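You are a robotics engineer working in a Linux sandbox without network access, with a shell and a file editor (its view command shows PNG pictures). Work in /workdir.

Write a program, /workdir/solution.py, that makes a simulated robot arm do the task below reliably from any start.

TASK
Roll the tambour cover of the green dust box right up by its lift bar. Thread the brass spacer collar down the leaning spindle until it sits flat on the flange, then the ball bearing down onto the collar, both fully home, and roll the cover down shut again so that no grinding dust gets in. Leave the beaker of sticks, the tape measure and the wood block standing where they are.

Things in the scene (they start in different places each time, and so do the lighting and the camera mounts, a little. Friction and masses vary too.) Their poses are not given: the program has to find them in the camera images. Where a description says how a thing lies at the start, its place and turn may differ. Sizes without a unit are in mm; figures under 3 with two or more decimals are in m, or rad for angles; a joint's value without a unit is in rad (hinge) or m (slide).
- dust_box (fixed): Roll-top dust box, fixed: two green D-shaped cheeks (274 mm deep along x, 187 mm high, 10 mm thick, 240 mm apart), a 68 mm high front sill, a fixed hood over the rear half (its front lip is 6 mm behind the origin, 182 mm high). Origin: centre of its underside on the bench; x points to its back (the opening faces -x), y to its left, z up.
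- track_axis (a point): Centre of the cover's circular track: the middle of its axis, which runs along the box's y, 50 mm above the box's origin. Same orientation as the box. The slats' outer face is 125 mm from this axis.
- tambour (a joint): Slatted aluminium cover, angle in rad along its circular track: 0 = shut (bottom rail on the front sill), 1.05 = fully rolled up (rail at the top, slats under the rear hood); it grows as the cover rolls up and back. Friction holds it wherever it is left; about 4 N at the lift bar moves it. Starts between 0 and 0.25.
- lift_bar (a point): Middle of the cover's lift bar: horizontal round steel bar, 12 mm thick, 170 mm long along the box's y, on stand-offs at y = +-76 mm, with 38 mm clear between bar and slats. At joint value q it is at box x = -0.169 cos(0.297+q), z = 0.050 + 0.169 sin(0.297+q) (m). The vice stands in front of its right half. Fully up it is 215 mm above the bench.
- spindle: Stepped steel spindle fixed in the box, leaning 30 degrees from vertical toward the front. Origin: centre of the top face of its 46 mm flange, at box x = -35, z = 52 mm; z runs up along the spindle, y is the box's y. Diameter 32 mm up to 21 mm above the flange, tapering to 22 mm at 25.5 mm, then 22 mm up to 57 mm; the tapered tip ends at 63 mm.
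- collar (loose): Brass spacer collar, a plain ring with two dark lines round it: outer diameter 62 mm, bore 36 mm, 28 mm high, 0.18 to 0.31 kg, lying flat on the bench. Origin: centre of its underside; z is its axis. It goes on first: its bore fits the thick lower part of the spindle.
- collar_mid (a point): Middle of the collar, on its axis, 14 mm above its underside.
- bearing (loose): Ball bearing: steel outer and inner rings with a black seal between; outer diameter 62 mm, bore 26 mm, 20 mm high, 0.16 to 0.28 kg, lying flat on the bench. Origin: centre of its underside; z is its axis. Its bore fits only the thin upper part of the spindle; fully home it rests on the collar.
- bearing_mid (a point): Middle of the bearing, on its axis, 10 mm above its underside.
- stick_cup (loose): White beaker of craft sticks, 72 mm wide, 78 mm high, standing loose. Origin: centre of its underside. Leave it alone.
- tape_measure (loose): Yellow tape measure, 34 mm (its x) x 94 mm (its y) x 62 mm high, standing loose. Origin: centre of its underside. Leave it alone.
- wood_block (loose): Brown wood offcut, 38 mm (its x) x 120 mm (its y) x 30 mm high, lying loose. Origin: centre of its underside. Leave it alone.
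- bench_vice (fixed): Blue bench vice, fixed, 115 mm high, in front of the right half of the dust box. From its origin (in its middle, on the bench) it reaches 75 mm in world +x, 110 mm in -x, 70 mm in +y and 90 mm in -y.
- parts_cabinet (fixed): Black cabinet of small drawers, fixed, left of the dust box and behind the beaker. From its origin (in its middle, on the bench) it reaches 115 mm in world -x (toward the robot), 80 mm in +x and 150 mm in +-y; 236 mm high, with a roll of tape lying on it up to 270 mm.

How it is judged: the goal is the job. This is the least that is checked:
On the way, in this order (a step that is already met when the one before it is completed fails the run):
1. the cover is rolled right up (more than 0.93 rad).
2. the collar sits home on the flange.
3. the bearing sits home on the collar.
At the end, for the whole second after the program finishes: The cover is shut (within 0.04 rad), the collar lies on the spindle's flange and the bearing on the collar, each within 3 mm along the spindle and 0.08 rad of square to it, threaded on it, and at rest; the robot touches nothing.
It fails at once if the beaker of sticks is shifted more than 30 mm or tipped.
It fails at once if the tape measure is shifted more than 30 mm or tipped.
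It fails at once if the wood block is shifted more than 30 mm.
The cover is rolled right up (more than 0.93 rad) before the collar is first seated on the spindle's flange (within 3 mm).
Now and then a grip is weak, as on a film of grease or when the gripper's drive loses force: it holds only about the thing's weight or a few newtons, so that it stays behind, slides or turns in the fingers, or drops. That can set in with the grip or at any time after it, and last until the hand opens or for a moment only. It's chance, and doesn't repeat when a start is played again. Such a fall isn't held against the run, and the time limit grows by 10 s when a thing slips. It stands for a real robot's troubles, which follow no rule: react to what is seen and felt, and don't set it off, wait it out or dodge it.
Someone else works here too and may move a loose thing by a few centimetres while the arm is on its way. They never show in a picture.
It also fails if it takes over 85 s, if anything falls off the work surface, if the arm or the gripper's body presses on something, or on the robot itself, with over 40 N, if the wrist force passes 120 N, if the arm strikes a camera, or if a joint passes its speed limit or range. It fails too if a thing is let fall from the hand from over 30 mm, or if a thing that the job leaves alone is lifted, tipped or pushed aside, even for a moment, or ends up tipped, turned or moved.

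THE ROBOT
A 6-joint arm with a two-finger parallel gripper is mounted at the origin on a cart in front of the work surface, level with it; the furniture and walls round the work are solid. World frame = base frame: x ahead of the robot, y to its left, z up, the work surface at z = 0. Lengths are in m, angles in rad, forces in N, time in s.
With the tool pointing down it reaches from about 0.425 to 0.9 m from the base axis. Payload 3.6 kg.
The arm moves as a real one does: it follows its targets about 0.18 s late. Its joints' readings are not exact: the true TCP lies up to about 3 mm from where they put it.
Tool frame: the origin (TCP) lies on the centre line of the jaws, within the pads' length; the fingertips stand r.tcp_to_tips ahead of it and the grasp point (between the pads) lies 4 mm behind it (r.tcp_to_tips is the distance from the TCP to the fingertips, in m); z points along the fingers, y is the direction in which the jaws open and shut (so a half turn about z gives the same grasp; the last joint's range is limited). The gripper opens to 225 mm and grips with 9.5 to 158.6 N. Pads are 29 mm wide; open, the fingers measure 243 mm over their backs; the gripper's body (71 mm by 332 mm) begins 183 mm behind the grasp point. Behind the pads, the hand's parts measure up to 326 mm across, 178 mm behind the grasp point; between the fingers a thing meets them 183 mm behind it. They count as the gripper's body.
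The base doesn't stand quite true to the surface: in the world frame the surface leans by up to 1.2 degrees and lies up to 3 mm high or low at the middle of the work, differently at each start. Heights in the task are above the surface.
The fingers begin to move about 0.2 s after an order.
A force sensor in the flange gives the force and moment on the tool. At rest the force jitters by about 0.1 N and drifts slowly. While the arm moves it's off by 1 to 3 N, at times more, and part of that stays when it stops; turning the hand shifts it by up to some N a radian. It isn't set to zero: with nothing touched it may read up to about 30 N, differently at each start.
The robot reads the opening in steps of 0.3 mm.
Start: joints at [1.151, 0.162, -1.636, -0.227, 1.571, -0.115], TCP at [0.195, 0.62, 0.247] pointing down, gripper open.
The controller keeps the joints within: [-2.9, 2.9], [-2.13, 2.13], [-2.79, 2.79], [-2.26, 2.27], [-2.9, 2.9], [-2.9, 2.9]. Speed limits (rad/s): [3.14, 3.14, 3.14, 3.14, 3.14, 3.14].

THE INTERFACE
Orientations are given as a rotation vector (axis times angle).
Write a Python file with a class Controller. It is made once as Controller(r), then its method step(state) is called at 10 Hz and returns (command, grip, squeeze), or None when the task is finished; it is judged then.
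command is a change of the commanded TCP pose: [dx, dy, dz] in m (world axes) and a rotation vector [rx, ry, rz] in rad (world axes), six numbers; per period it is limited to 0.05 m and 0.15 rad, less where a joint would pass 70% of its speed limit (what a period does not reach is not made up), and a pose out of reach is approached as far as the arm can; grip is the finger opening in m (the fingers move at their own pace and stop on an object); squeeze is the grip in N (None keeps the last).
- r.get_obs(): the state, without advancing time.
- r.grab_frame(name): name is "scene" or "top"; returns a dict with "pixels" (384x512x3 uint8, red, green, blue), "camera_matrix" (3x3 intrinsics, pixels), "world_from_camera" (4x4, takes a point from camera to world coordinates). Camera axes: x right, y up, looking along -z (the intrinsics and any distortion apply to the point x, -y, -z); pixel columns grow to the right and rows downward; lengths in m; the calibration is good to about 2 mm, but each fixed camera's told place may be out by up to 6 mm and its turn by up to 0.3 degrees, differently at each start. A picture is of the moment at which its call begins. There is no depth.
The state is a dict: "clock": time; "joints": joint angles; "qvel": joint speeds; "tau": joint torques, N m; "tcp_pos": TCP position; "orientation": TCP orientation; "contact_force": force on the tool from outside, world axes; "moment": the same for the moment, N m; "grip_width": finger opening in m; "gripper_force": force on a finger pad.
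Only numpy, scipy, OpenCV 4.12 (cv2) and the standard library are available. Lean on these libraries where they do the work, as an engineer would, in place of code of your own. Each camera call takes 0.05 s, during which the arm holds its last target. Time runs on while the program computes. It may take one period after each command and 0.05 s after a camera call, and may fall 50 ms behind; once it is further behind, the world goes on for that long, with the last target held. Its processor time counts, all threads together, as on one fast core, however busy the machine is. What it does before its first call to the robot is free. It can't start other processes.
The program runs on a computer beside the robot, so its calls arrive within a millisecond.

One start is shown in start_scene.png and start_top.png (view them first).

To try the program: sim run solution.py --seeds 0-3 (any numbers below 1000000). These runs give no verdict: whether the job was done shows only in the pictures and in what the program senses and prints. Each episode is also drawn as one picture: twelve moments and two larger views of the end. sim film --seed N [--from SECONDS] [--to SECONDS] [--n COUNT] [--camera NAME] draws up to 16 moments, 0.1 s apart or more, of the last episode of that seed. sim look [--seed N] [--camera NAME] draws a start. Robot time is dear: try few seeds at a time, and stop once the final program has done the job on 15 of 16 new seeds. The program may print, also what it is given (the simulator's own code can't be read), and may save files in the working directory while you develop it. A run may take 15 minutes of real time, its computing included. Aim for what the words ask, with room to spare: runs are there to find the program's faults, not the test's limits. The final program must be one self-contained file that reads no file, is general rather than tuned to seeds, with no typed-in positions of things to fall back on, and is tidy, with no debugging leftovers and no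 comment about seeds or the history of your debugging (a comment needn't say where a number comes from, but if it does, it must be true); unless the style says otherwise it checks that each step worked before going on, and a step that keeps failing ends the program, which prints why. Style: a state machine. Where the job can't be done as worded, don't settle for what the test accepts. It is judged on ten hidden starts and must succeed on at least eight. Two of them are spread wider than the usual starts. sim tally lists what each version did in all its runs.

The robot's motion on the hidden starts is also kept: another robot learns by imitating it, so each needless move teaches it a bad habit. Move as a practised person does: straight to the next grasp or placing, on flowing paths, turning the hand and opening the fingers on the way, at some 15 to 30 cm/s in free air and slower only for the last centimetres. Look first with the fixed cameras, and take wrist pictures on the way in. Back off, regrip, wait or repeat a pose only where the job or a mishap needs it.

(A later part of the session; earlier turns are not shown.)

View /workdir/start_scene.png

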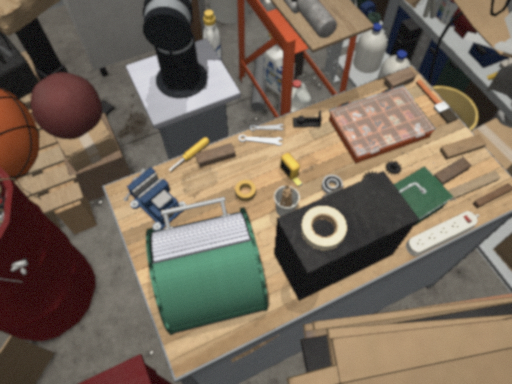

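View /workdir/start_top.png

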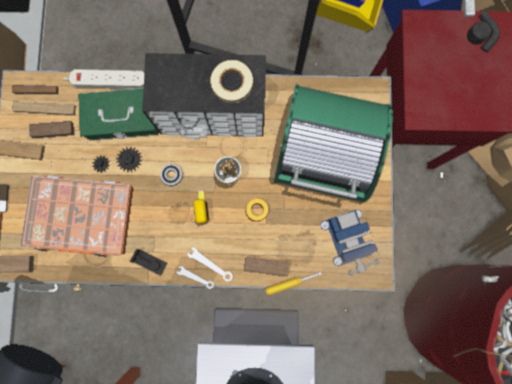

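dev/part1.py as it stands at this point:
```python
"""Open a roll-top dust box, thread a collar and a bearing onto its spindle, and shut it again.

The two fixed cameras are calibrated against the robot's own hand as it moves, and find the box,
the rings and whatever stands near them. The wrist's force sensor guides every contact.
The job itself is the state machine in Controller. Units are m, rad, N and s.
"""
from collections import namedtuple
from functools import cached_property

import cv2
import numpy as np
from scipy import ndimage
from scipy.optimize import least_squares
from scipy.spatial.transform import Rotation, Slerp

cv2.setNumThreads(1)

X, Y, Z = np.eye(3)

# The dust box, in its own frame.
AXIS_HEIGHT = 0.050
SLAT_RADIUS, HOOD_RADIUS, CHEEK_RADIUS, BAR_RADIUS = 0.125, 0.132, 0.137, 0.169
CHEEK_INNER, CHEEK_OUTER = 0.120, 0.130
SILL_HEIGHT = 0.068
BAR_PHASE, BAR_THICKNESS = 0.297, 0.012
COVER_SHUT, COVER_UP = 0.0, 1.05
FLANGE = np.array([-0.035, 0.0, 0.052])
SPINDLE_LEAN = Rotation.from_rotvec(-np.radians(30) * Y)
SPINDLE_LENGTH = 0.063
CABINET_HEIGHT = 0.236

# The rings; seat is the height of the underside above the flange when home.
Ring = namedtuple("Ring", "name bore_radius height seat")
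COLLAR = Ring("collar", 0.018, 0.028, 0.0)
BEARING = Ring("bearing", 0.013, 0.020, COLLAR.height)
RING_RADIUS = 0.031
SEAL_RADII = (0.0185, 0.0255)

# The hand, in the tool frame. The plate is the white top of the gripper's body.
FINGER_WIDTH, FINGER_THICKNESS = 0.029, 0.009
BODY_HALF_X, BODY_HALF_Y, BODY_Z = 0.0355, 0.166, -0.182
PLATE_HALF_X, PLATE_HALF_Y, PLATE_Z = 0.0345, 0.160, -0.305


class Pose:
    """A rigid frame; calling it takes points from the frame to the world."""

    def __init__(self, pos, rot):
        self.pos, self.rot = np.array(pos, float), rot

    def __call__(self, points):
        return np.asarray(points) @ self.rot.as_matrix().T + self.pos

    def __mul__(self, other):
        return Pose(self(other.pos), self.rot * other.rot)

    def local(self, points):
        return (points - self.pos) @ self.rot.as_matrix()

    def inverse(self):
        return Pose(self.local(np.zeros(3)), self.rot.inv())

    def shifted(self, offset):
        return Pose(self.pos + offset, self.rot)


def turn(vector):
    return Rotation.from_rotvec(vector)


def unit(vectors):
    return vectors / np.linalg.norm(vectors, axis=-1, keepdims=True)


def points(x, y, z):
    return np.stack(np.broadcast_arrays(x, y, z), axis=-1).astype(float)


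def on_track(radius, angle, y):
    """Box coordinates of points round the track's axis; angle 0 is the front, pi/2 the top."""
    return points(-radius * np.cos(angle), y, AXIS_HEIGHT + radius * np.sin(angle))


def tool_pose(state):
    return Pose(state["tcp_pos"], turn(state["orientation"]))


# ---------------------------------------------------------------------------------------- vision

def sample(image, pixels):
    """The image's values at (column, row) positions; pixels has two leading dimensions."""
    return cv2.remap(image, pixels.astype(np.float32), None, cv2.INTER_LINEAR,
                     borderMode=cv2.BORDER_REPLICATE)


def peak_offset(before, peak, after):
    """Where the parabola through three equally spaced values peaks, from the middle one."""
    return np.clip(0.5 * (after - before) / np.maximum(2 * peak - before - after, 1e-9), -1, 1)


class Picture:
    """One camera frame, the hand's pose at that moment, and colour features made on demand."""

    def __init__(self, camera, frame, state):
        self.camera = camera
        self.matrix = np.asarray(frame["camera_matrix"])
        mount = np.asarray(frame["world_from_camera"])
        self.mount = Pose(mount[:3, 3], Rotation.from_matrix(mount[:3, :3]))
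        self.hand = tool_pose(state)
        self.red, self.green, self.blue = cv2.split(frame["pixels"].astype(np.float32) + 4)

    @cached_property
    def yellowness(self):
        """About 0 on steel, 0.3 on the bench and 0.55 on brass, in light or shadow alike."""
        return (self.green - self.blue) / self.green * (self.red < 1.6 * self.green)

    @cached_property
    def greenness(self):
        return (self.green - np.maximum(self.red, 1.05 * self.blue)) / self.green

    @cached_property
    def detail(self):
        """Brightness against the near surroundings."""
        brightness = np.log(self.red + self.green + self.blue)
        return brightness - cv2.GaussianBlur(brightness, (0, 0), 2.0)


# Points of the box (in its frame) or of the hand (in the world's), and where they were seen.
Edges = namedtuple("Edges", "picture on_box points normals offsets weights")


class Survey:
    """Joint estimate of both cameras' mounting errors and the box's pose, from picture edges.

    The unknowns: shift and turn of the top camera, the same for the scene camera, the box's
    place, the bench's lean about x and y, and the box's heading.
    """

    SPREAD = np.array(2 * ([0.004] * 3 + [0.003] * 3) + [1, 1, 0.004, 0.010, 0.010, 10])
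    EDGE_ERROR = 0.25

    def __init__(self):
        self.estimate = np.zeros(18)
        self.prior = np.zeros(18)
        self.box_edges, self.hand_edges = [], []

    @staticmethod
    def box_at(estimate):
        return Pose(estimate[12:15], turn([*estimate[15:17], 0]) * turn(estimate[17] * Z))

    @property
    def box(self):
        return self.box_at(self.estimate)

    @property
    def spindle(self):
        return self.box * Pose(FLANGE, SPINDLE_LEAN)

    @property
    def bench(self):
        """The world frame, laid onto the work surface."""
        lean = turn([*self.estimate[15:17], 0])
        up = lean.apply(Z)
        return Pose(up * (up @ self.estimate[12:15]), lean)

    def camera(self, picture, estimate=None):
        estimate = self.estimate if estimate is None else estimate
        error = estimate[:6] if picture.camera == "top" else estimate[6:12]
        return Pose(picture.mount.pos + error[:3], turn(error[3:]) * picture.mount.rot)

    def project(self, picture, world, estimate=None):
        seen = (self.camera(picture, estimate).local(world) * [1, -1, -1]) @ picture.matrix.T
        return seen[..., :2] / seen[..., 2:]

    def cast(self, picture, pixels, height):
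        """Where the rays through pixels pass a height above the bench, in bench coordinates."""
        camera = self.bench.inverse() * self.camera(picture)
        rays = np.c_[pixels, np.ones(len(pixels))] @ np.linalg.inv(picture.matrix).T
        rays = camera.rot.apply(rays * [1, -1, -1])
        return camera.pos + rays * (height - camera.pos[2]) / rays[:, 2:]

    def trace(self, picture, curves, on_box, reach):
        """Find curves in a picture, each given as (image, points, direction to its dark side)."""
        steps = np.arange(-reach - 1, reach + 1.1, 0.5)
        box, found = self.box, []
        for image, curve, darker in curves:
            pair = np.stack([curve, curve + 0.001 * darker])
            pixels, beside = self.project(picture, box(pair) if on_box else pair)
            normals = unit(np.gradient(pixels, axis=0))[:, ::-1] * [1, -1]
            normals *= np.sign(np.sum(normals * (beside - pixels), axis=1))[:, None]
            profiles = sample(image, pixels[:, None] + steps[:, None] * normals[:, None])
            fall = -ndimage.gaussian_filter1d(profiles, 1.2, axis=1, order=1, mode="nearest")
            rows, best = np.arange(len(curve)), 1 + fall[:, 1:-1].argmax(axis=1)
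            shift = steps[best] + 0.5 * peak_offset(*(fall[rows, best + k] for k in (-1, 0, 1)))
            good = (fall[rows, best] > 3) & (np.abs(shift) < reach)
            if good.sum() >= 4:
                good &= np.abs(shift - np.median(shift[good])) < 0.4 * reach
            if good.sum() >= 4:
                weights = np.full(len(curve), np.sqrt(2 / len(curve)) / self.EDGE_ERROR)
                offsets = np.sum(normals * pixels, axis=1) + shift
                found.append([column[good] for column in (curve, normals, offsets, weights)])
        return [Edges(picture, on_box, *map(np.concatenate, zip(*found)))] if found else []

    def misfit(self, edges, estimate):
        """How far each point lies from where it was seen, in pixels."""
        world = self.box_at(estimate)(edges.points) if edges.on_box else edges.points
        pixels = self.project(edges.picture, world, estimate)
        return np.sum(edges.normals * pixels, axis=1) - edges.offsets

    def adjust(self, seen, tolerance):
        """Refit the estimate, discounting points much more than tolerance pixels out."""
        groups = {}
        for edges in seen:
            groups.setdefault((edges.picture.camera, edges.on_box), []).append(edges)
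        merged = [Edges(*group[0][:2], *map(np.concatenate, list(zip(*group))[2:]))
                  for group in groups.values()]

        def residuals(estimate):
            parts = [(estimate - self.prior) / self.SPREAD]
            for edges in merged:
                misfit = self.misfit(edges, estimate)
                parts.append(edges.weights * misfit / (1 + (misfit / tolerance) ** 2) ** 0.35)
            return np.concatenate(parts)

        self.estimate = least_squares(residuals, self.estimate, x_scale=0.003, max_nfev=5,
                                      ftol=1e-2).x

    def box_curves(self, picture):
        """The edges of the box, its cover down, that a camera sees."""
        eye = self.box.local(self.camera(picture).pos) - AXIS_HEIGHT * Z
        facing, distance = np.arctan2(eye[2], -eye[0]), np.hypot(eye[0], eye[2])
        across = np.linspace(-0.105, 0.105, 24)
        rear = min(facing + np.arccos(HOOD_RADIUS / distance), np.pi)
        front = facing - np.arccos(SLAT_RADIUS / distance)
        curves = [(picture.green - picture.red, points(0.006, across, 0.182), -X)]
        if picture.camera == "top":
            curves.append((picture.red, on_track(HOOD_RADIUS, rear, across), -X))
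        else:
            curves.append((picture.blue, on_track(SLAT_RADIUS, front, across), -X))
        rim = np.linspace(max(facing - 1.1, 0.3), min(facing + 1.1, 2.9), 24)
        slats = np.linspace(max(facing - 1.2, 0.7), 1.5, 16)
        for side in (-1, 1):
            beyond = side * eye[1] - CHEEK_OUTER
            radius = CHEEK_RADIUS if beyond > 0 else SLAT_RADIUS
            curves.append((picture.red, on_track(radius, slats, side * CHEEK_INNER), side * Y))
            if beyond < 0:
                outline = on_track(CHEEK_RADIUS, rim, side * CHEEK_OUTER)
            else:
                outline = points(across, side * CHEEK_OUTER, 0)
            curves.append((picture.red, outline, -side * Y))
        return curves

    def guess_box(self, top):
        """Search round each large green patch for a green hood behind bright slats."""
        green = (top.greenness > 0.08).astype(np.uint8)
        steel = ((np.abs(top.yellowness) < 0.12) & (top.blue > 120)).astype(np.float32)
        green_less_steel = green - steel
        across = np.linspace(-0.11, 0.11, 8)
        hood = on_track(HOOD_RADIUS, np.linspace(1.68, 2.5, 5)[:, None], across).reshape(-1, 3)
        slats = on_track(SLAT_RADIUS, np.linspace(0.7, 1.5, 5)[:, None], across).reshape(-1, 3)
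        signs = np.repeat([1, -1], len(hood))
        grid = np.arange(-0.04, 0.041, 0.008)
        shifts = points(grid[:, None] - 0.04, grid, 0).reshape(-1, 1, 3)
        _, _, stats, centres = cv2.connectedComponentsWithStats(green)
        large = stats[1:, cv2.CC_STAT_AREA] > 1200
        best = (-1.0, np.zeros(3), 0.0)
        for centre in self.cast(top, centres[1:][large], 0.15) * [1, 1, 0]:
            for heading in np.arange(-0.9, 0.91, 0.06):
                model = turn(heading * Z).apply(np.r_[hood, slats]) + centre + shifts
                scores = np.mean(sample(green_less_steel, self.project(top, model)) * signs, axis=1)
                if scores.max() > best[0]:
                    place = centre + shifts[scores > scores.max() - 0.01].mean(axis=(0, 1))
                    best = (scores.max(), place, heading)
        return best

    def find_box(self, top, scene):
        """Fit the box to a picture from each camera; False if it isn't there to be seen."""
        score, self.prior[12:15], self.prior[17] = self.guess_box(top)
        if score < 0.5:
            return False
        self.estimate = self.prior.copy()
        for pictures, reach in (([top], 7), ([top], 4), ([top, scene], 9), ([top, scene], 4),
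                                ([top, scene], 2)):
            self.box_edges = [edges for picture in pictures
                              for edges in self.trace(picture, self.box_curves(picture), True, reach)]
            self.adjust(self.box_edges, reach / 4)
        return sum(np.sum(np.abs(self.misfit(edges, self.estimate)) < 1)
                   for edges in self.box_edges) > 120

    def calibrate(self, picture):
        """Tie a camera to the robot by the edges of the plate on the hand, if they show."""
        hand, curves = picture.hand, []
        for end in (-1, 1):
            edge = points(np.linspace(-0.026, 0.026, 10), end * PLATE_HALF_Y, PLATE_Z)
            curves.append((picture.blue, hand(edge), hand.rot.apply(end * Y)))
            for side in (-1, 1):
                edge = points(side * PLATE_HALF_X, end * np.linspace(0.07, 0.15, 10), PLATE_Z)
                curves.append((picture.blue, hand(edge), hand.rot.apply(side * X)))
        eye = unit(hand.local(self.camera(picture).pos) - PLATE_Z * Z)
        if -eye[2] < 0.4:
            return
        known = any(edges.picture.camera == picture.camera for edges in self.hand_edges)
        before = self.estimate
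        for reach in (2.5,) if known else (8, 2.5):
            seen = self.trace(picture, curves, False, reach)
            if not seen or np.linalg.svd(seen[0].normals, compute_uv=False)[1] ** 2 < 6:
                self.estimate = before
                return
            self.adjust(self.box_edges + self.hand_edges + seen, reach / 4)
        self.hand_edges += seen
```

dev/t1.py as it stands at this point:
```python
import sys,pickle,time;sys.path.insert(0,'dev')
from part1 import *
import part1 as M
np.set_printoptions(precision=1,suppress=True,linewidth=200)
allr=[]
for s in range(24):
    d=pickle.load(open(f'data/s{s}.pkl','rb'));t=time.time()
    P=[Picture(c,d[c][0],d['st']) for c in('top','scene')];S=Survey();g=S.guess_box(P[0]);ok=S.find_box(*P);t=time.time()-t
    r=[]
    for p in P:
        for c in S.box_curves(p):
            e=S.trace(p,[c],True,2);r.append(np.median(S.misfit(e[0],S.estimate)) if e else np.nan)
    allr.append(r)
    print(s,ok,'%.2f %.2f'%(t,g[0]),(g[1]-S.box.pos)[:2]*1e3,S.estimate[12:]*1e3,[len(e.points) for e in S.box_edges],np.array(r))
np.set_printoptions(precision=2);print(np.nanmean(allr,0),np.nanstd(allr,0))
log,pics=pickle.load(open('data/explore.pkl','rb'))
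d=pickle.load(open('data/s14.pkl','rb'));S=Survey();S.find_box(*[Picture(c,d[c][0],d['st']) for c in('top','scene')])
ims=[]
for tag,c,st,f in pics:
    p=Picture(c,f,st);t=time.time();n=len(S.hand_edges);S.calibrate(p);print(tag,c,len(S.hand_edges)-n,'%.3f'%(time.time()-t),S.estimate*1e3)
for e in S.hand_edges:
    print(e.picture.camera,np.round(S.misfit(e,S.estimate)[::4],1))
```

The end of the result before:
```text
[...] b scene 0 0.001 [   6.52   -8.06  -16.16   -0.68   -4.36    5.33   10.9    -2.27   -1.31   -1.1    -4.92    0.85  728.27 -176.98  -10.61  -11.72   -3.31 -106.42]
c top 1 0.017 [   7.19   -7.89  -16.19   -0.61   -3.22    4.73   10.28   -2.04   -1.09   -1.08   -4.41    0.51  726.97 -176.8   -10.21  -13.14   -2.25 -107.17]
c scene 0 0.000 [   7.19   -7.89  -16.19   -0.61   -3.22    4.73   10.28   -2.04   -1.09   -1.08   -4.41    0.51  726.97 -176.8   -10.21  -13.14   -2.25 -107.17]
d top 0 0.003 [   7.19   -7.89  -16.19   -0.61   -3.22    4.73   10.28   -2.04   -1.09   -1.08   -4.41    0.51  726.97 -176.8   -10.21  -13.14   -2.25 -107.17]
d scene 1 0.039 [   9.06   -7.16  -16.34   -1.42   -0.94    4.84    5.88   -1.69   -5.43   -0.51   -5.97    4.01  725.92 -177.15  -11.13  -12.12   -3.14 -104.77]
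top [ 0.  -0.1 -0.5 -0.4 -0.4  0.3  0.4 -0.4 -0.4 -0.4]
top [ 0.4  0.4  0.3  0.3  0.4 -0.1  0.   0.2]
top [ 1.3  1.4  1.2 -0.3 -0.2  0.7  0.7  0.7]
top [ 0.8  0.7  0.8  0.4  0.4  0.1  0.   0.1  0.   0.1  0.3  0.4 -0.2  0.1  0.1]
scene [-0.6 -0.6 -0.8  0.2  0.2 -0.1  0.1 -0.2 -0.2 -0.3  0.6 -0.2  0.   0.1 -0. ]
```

```bash
cd /workdir; cat > dev/t2.py <<'E'
import sys,pickle,time;sys.path.insert(0,'dev')
from part1 import *
np.set_printoptions(precision=2,suppress=True,linewidth=200)
log,pics=pickle.load(open('data/explore.pkl','rb'))
S=Survey();ims=[]
for i in (4,6,8,10,12,14,13,15):
    tag,c,st,f=pics[i];p=Picture(c,f,st)
    q=S.project(p,p.hand(points(np.array([1,1,-1,-1])*.0355,np.array([1,-1,-1,1])*.16,PLATE_Z)))
    c0=np.int32(q.mean(0))-110;Zm=3
    v=cv2.warpAffine(f['pixels'][...,::-1].copy(),np.array([[Zm,0,-Zm*c0[0]],[0,Zm,-Zm*c0[1]]],float),(660,660),flags=cv2.INTER_CUBIC)
    cv2.polylines(v,[np.int32(np.round((q-c0)*Zm))],True,(0,0,255),1);ims.append(v)
cv2.imwrite('pics/e.png',np.vstack([np.hstack(ims[:4]),np.hstack(ims[4:])]))
E
python3 dev/t2.py
```

View /workdir/pics/e.png

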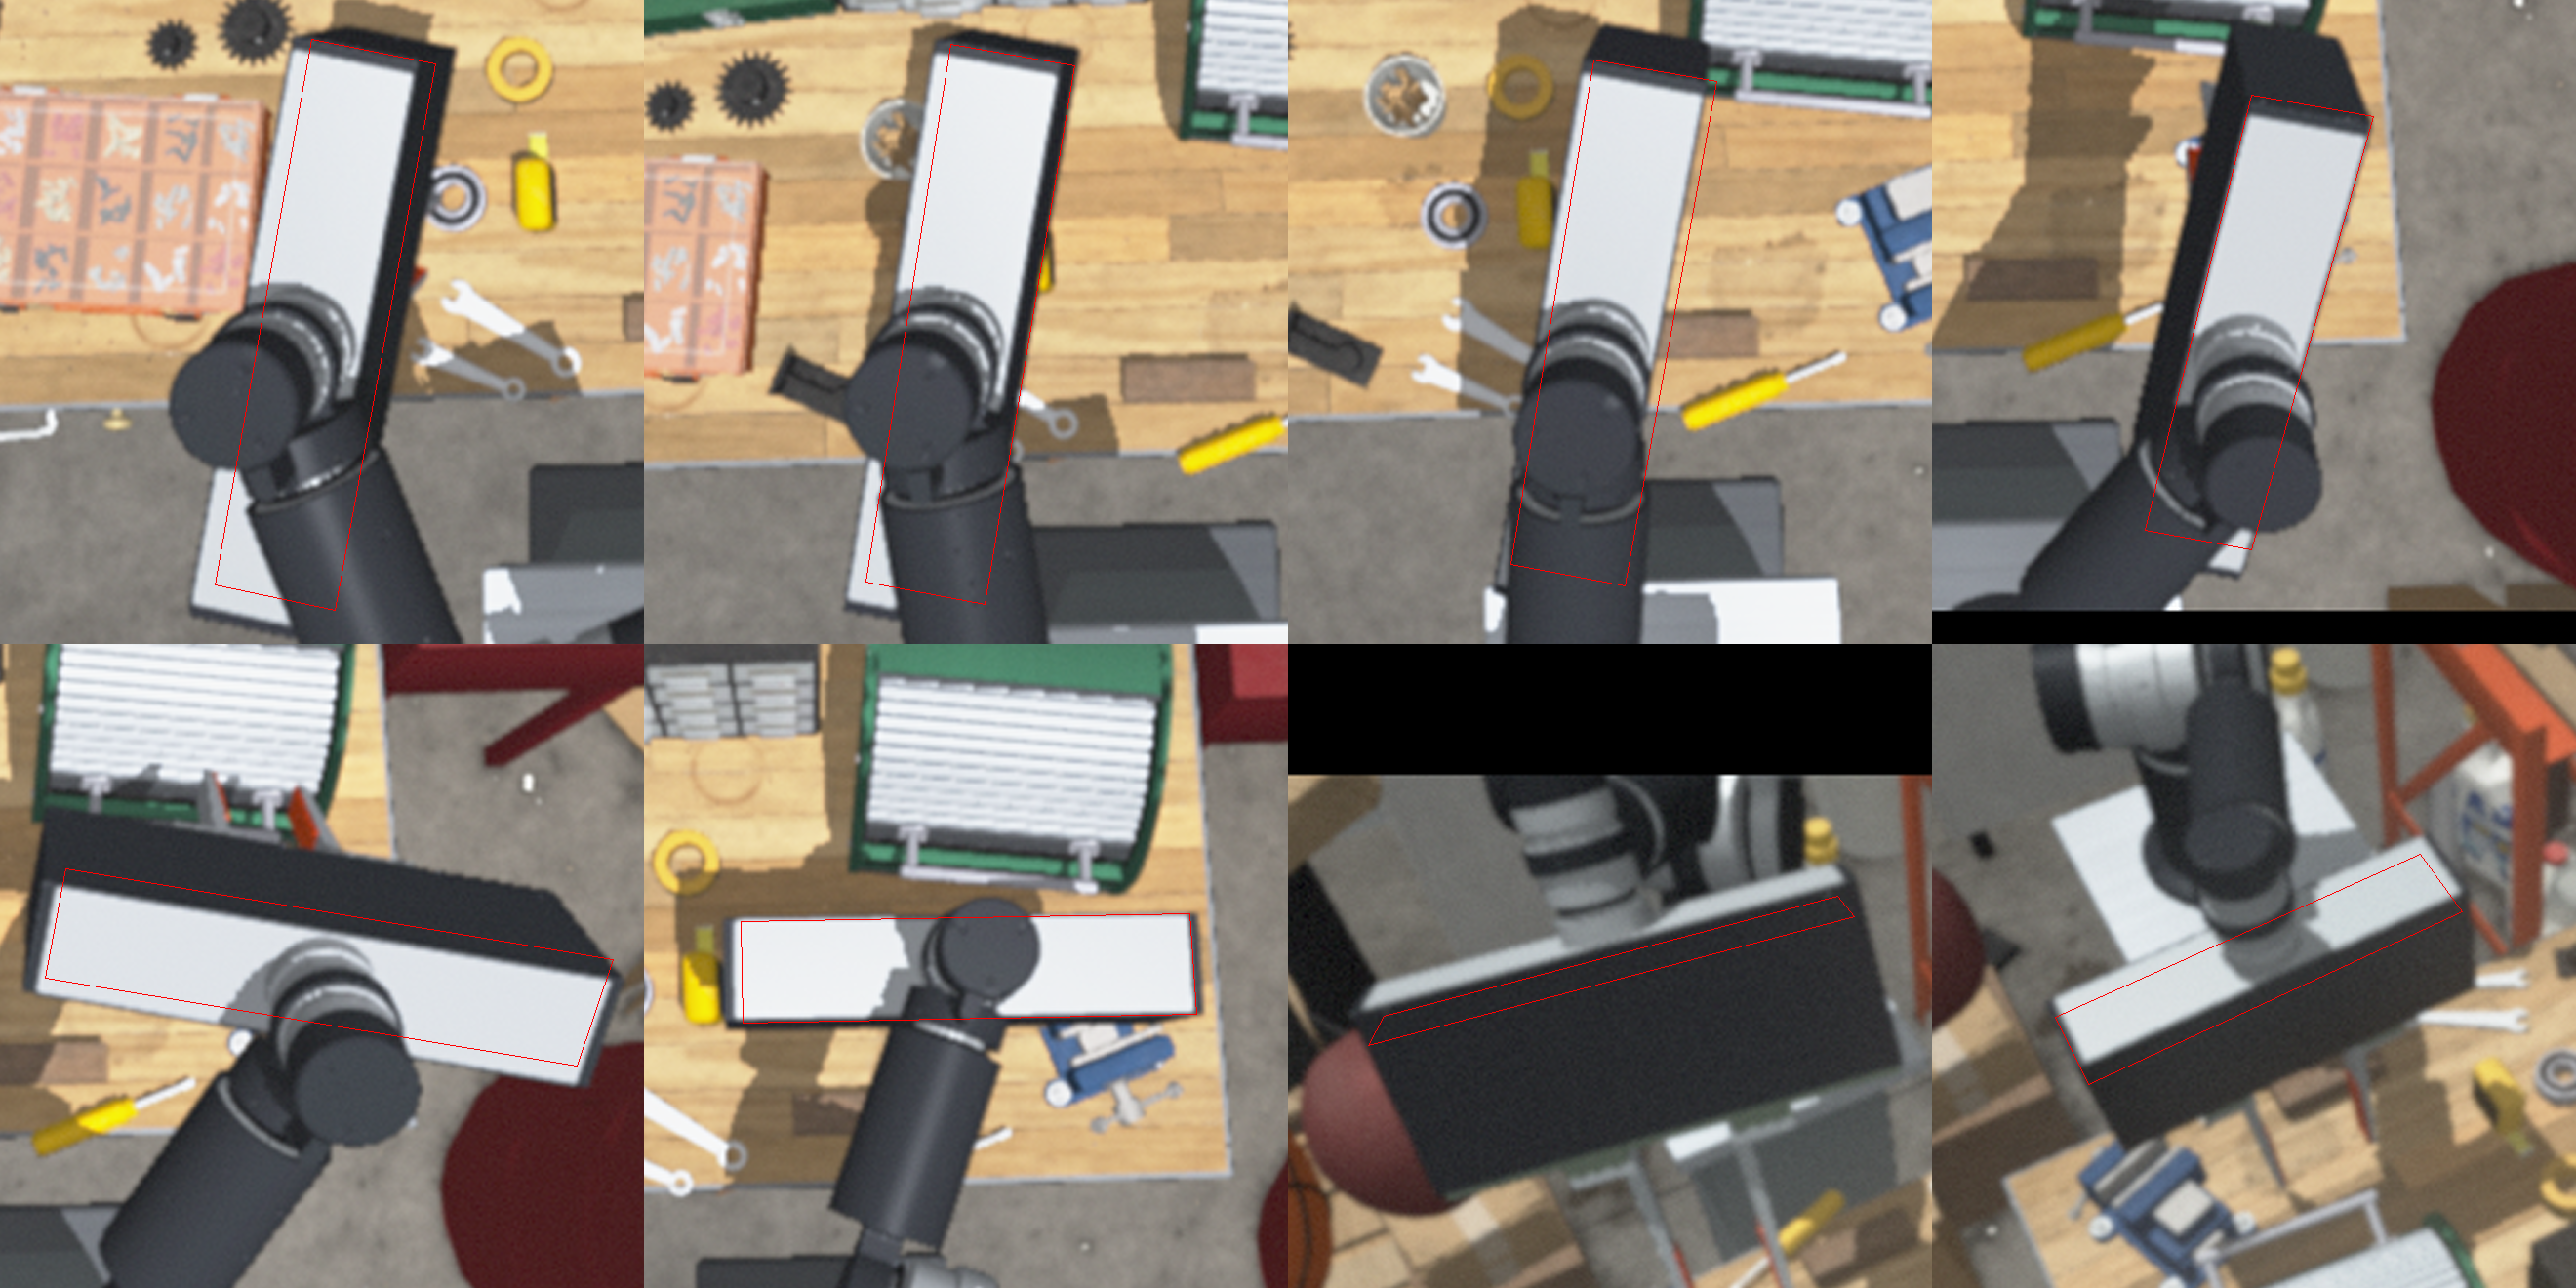

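```bash
cd /workdir; python3 - <<'E'
s=open('dev/part1.py').read()
s=s.replace("0.0345, 0.160, -0.305","0.0340, 0.159, -0.324")
s=s.replace("CHEEK_INNER, CHEEK_OUTER = 0.120, 0.130","SLAT_END, CHEEK_INNER, CHEEK_OUTER = 0.1175, 0.120, 0.130\nLIP_X, LIP_Z = 0.006, 0.182")
s=s.replace("points(0.006, across, 0.182)","points(LIP_X, across, LIP_Z)")
s=s.replace("""            beyond = side * eye[1] - CHEEK_OUTER
            radius = CHEEK_RADIUS if beyond > 0 else SLAT_RADIUS
            curves.append((picture.red, on_track(radius, slats, side * CHEEK_INNER), side * Y))
            if beyond < 0:""","""            curves.append((picture.red, on_track(SLAT_RADIUS, slats, side * SLAT_END), side * Y))
            if side * eye[1] < CHEEK_OUTER:""")
s=s.replace('''    def calibrate(self, picture):
        """Tie a camera to the robot by the edges of the plate on the hand, if they show."""
        hand, curves''','''    @staticmethod
    def plate_curves(picture):
        hand, curves''').replace('''        eye = unit(hand.local(''','''        return curves

    def calibrate(self, picture):
        """Tie a camera to the robot by the edges of the plate on the hand, if they show."""
        curves = self.plate_curves(picture)
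        eye = unit(picture.hand.local(''')
open('dev/part1.py','w').write(s)
E
cat > dev/gfit.py <<'E'
import numpy as np
def gfit(M,Ss,names,sig=.003):
    """one Gauss-Newton step on shared constants, per-start unknowns eliminated"""
    H=np.eye(len(names))/sig**2;g=np.zeros(len(names))
    for S in Ss:
        x=S.estimate;r=[(x-S.prior)/S.SPREAD];A=[np.diag(1/S.SPREAD)];B=[np.zeros((len(x),len(names)))]
        for e in S.box_edges+S.hand_edges:
            cur=lambda:np.concatenate([c[1] for c in (S.box_curves if e.on_box else S.plate_curves)(e.picture)])
            c0=cur();idx=np.linalg.norm(e.points[:,None]-c0,axis=2).argmin(1)
            m=S.misfit(e,x);w=e.weights/(1+(m/.5)**2)**.35;r.append(w*m)
            A.append(np.stack([w*(S.misfit(e,x+1e-5*d)-m)/1e-5 for d in np.eye(len(x))],1));b=[]
            for n in names:
                v=getattr(M,n);setattr(M,n,v+1e-5);d=(cur()-c0)[idx];setattr(M,n,v)
                b.append(w*(S.misfit(e._replace(points=e.points+d),x)-m)/1e-5)
            B.append(np.stack(b,1))
        r,A,B=map(np.concatenate,(r,A,B));Q=np.linalg.qr(A)[0];B=B-Q@(Q.T@B);H+=B.T@B;g+=B.T@r
    d=-np.linalg.solve(H,g)
    for n,k in zip(names,d): setattr(M,n,getattr(M,n)+k)
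    print({n:(round(float(getattr(M,n))*1e3,2),round(float(s)*1e3,2)) for n,s in zip(names,np.sqrt(np.diag(np.linalg.inv(H))))})
E
cat > dev/t3.py <<'E'
import sys,pickle,time;sys.path.insert(0,'dev')
from part1 import *
import part1 as M
from gfit import gfit
np.set_printoptions(precision=1,suppress=True,linewidth=200)
def start(s):
    d=pickle.load(open(f'data/s{s}.pkl','rb'));S=Survey();assert S.find_box(*[Picture(c,d[c][0],d['st']) for c in('top','scene')]);return S
for it in range(3):
    Ss=[start(s) for s in range(24)];E=np.array([S.estimate for S in Ss])*1e3;print(E.mean(0),'\n',E.std(0))
    gfit(M,Ss,['SLAT_END','CHEEK_OUTER','LIP_X','LIP_Z','HOOD_RADIUS'])
log,pics=pickle.load(open('data/explore.pkl','rb'))
for it in range(3):
    S=start(14)
    for tag,c,st,f in pics: S.calibrate(Picture(c,f,st))
    print(len(S.hand_edges),S.estimate*1e3);gfit(M,[S],['PLATE_HALF_X','PLATE_HALF_Y','PLATE_Z'],.01)
for e in S.hand_edges: print(e.picture.camera,np.round(S.misfit(e,S.estimate)[::4],1))
E
python3 dev/t3.py
```

```text
[  -1.6    0.5    0.7    0.1   -0.1    0.3    1.6   -0.5    1.3   -0.2   -0.    -0.3  707.9 -166.1   -2.1    2.1    6.3 -240.4] 
 [ 1.4  1.2  1.7  1.1  1.2  0.5  1.4  1.2  1.6  0.7  1.   0.6  8.7 13.6  2.2  7.2  8.6 69.7]
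{'SLAT_END': (117.54, 0.1), 'CHEEK_OUTER': (129.23, 0.12), 'LIP_X': (7.32, 0.44), 'LIP_Z': (184.69, 0.83), 'HOOD_RADIUS': (132.48, 0.58)}
[  -0.     0.1   -0.2    0.    -0.     0.2    0.    -0.1    0.5   -0.1    0.2   -0.2  707.9 -165.9   -0.3    1.5   -0.2 -240.9] 
 [ 1.4  1.2  1.7  1.1  1.2  0.5  1.4  1.2  1.7  0.7  1.   0.7  8.7 13.6  2.1  6.8  8.8 69.6]
{'SLAT_END': (117.6, 0.1), 'CHEEK_OUTER': (129.18, 0.12), 'LIP_X': (7.48, 0.44), 'LIP_Z': (185.12, 0.79), 'HOOD_RADIUS': (132.68, 0.55)}
[   0.1    0.1   -0.2   -0.    -0.     0.2   -0.1   -0.1    0.5   -0.1    0.2   -0.2  707.8 -165.9   -0.3    1.7   -0.6 -241. ] 
 [ 1.4  1.2  1.7  1.1  1.2  0.5  1.4  1.2  1.6  0.7  1.   0.6  8.7 13.6  2.1  6.9  8.8 69.6]
{'SLAT_END': (117.61, 0.1), 'CHEEK_OUTER': (129.17, 0.12), 'LIP_X': (7.48, 0.43), 'LIP_Z': (185.16, 0.78), 'HOOD_RADIUS': (132.7, 0.55)}
9 [   5.5   -5.5   -2.    -0.9    3.1   -2.8    1.6   -2.7   -2.3   -1.5    1.5   -0.2  715.5 -177.3   -1.    -6.    -6.  -110.8]
{'PLATE_HALF_X': (34.15, 0.08), 'PLATE_HALF_Y': (158.92, 0.12), 'PLATE_Z': (-322.96, 0.7)}
9 [   6.8   -5.6   -3.1   -1.     4.4   -2.1    1.6   -2.5   -3.6   -1.5    1.6    0.   715.3 -177.2   -2.4   -6.2   -5.3 -110.3]
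{'PLATE_HALF_X': (34.2, 0.07), 'PLATE_HALF_Y': (158.87, 0.12), 'PLATE_Z': (-322.72, 0.69)}
9 [   7.2   -5.6   -3.4   -1.     4.7   -1.9    1.6   -2.4   -4.    -1.5    1.6    0.1  715.2 -177.2   -2.7   -6.3   -5.1 -110.2]
{'PLATE_HALF_X': (34.22, 0.07), 'PLATE_HALF_Y': (158.86, 0.12), 'PLATE_Z': (-322.65, 0.69)}
top [ 0.6  0.5  0.3  0.1 -0.1]
top [-0.5 -0.8  0.2  0.2  0.1 -0.2 -0.4  0.5  0.8  0.8]
top [-0.8 -0.4 -0.3 -0.6 -0.8  0.2  0.   0.1 -0.1 -0.3 -0.1  0.5]
top [-0.1 -0.5 -0.6 -0.8 -0.1 -0.1 -0.  -0.3 -0.4  0.1  0.3]
top [ 0.2  0.1 -0.   0.4  0.1 -0.2  0.   0.3]
top [ 1.   0.2  0.  -0.   0.1  0.2  0.1  0.3  0.4]
top [-0.4 -0.3 -0.3  0.9  1.  -0.6 -0.8 -0.9  0.2  0.2  0.2 -0.1 -0.6  0.1  0.1]
top [-0.2 -0.2 -0.   0.7  0.9 -1.1 -1.3 -1.5 -0.1 -0.3  0.1  0.   0.  -0.3 -0.1]
scene [ 0.1  0.1  0.1  0.2  0.1 -0.  -0.1 -0.3 -0.  -0.  -0.  -0.6  0.3  0.5  0.4]
```

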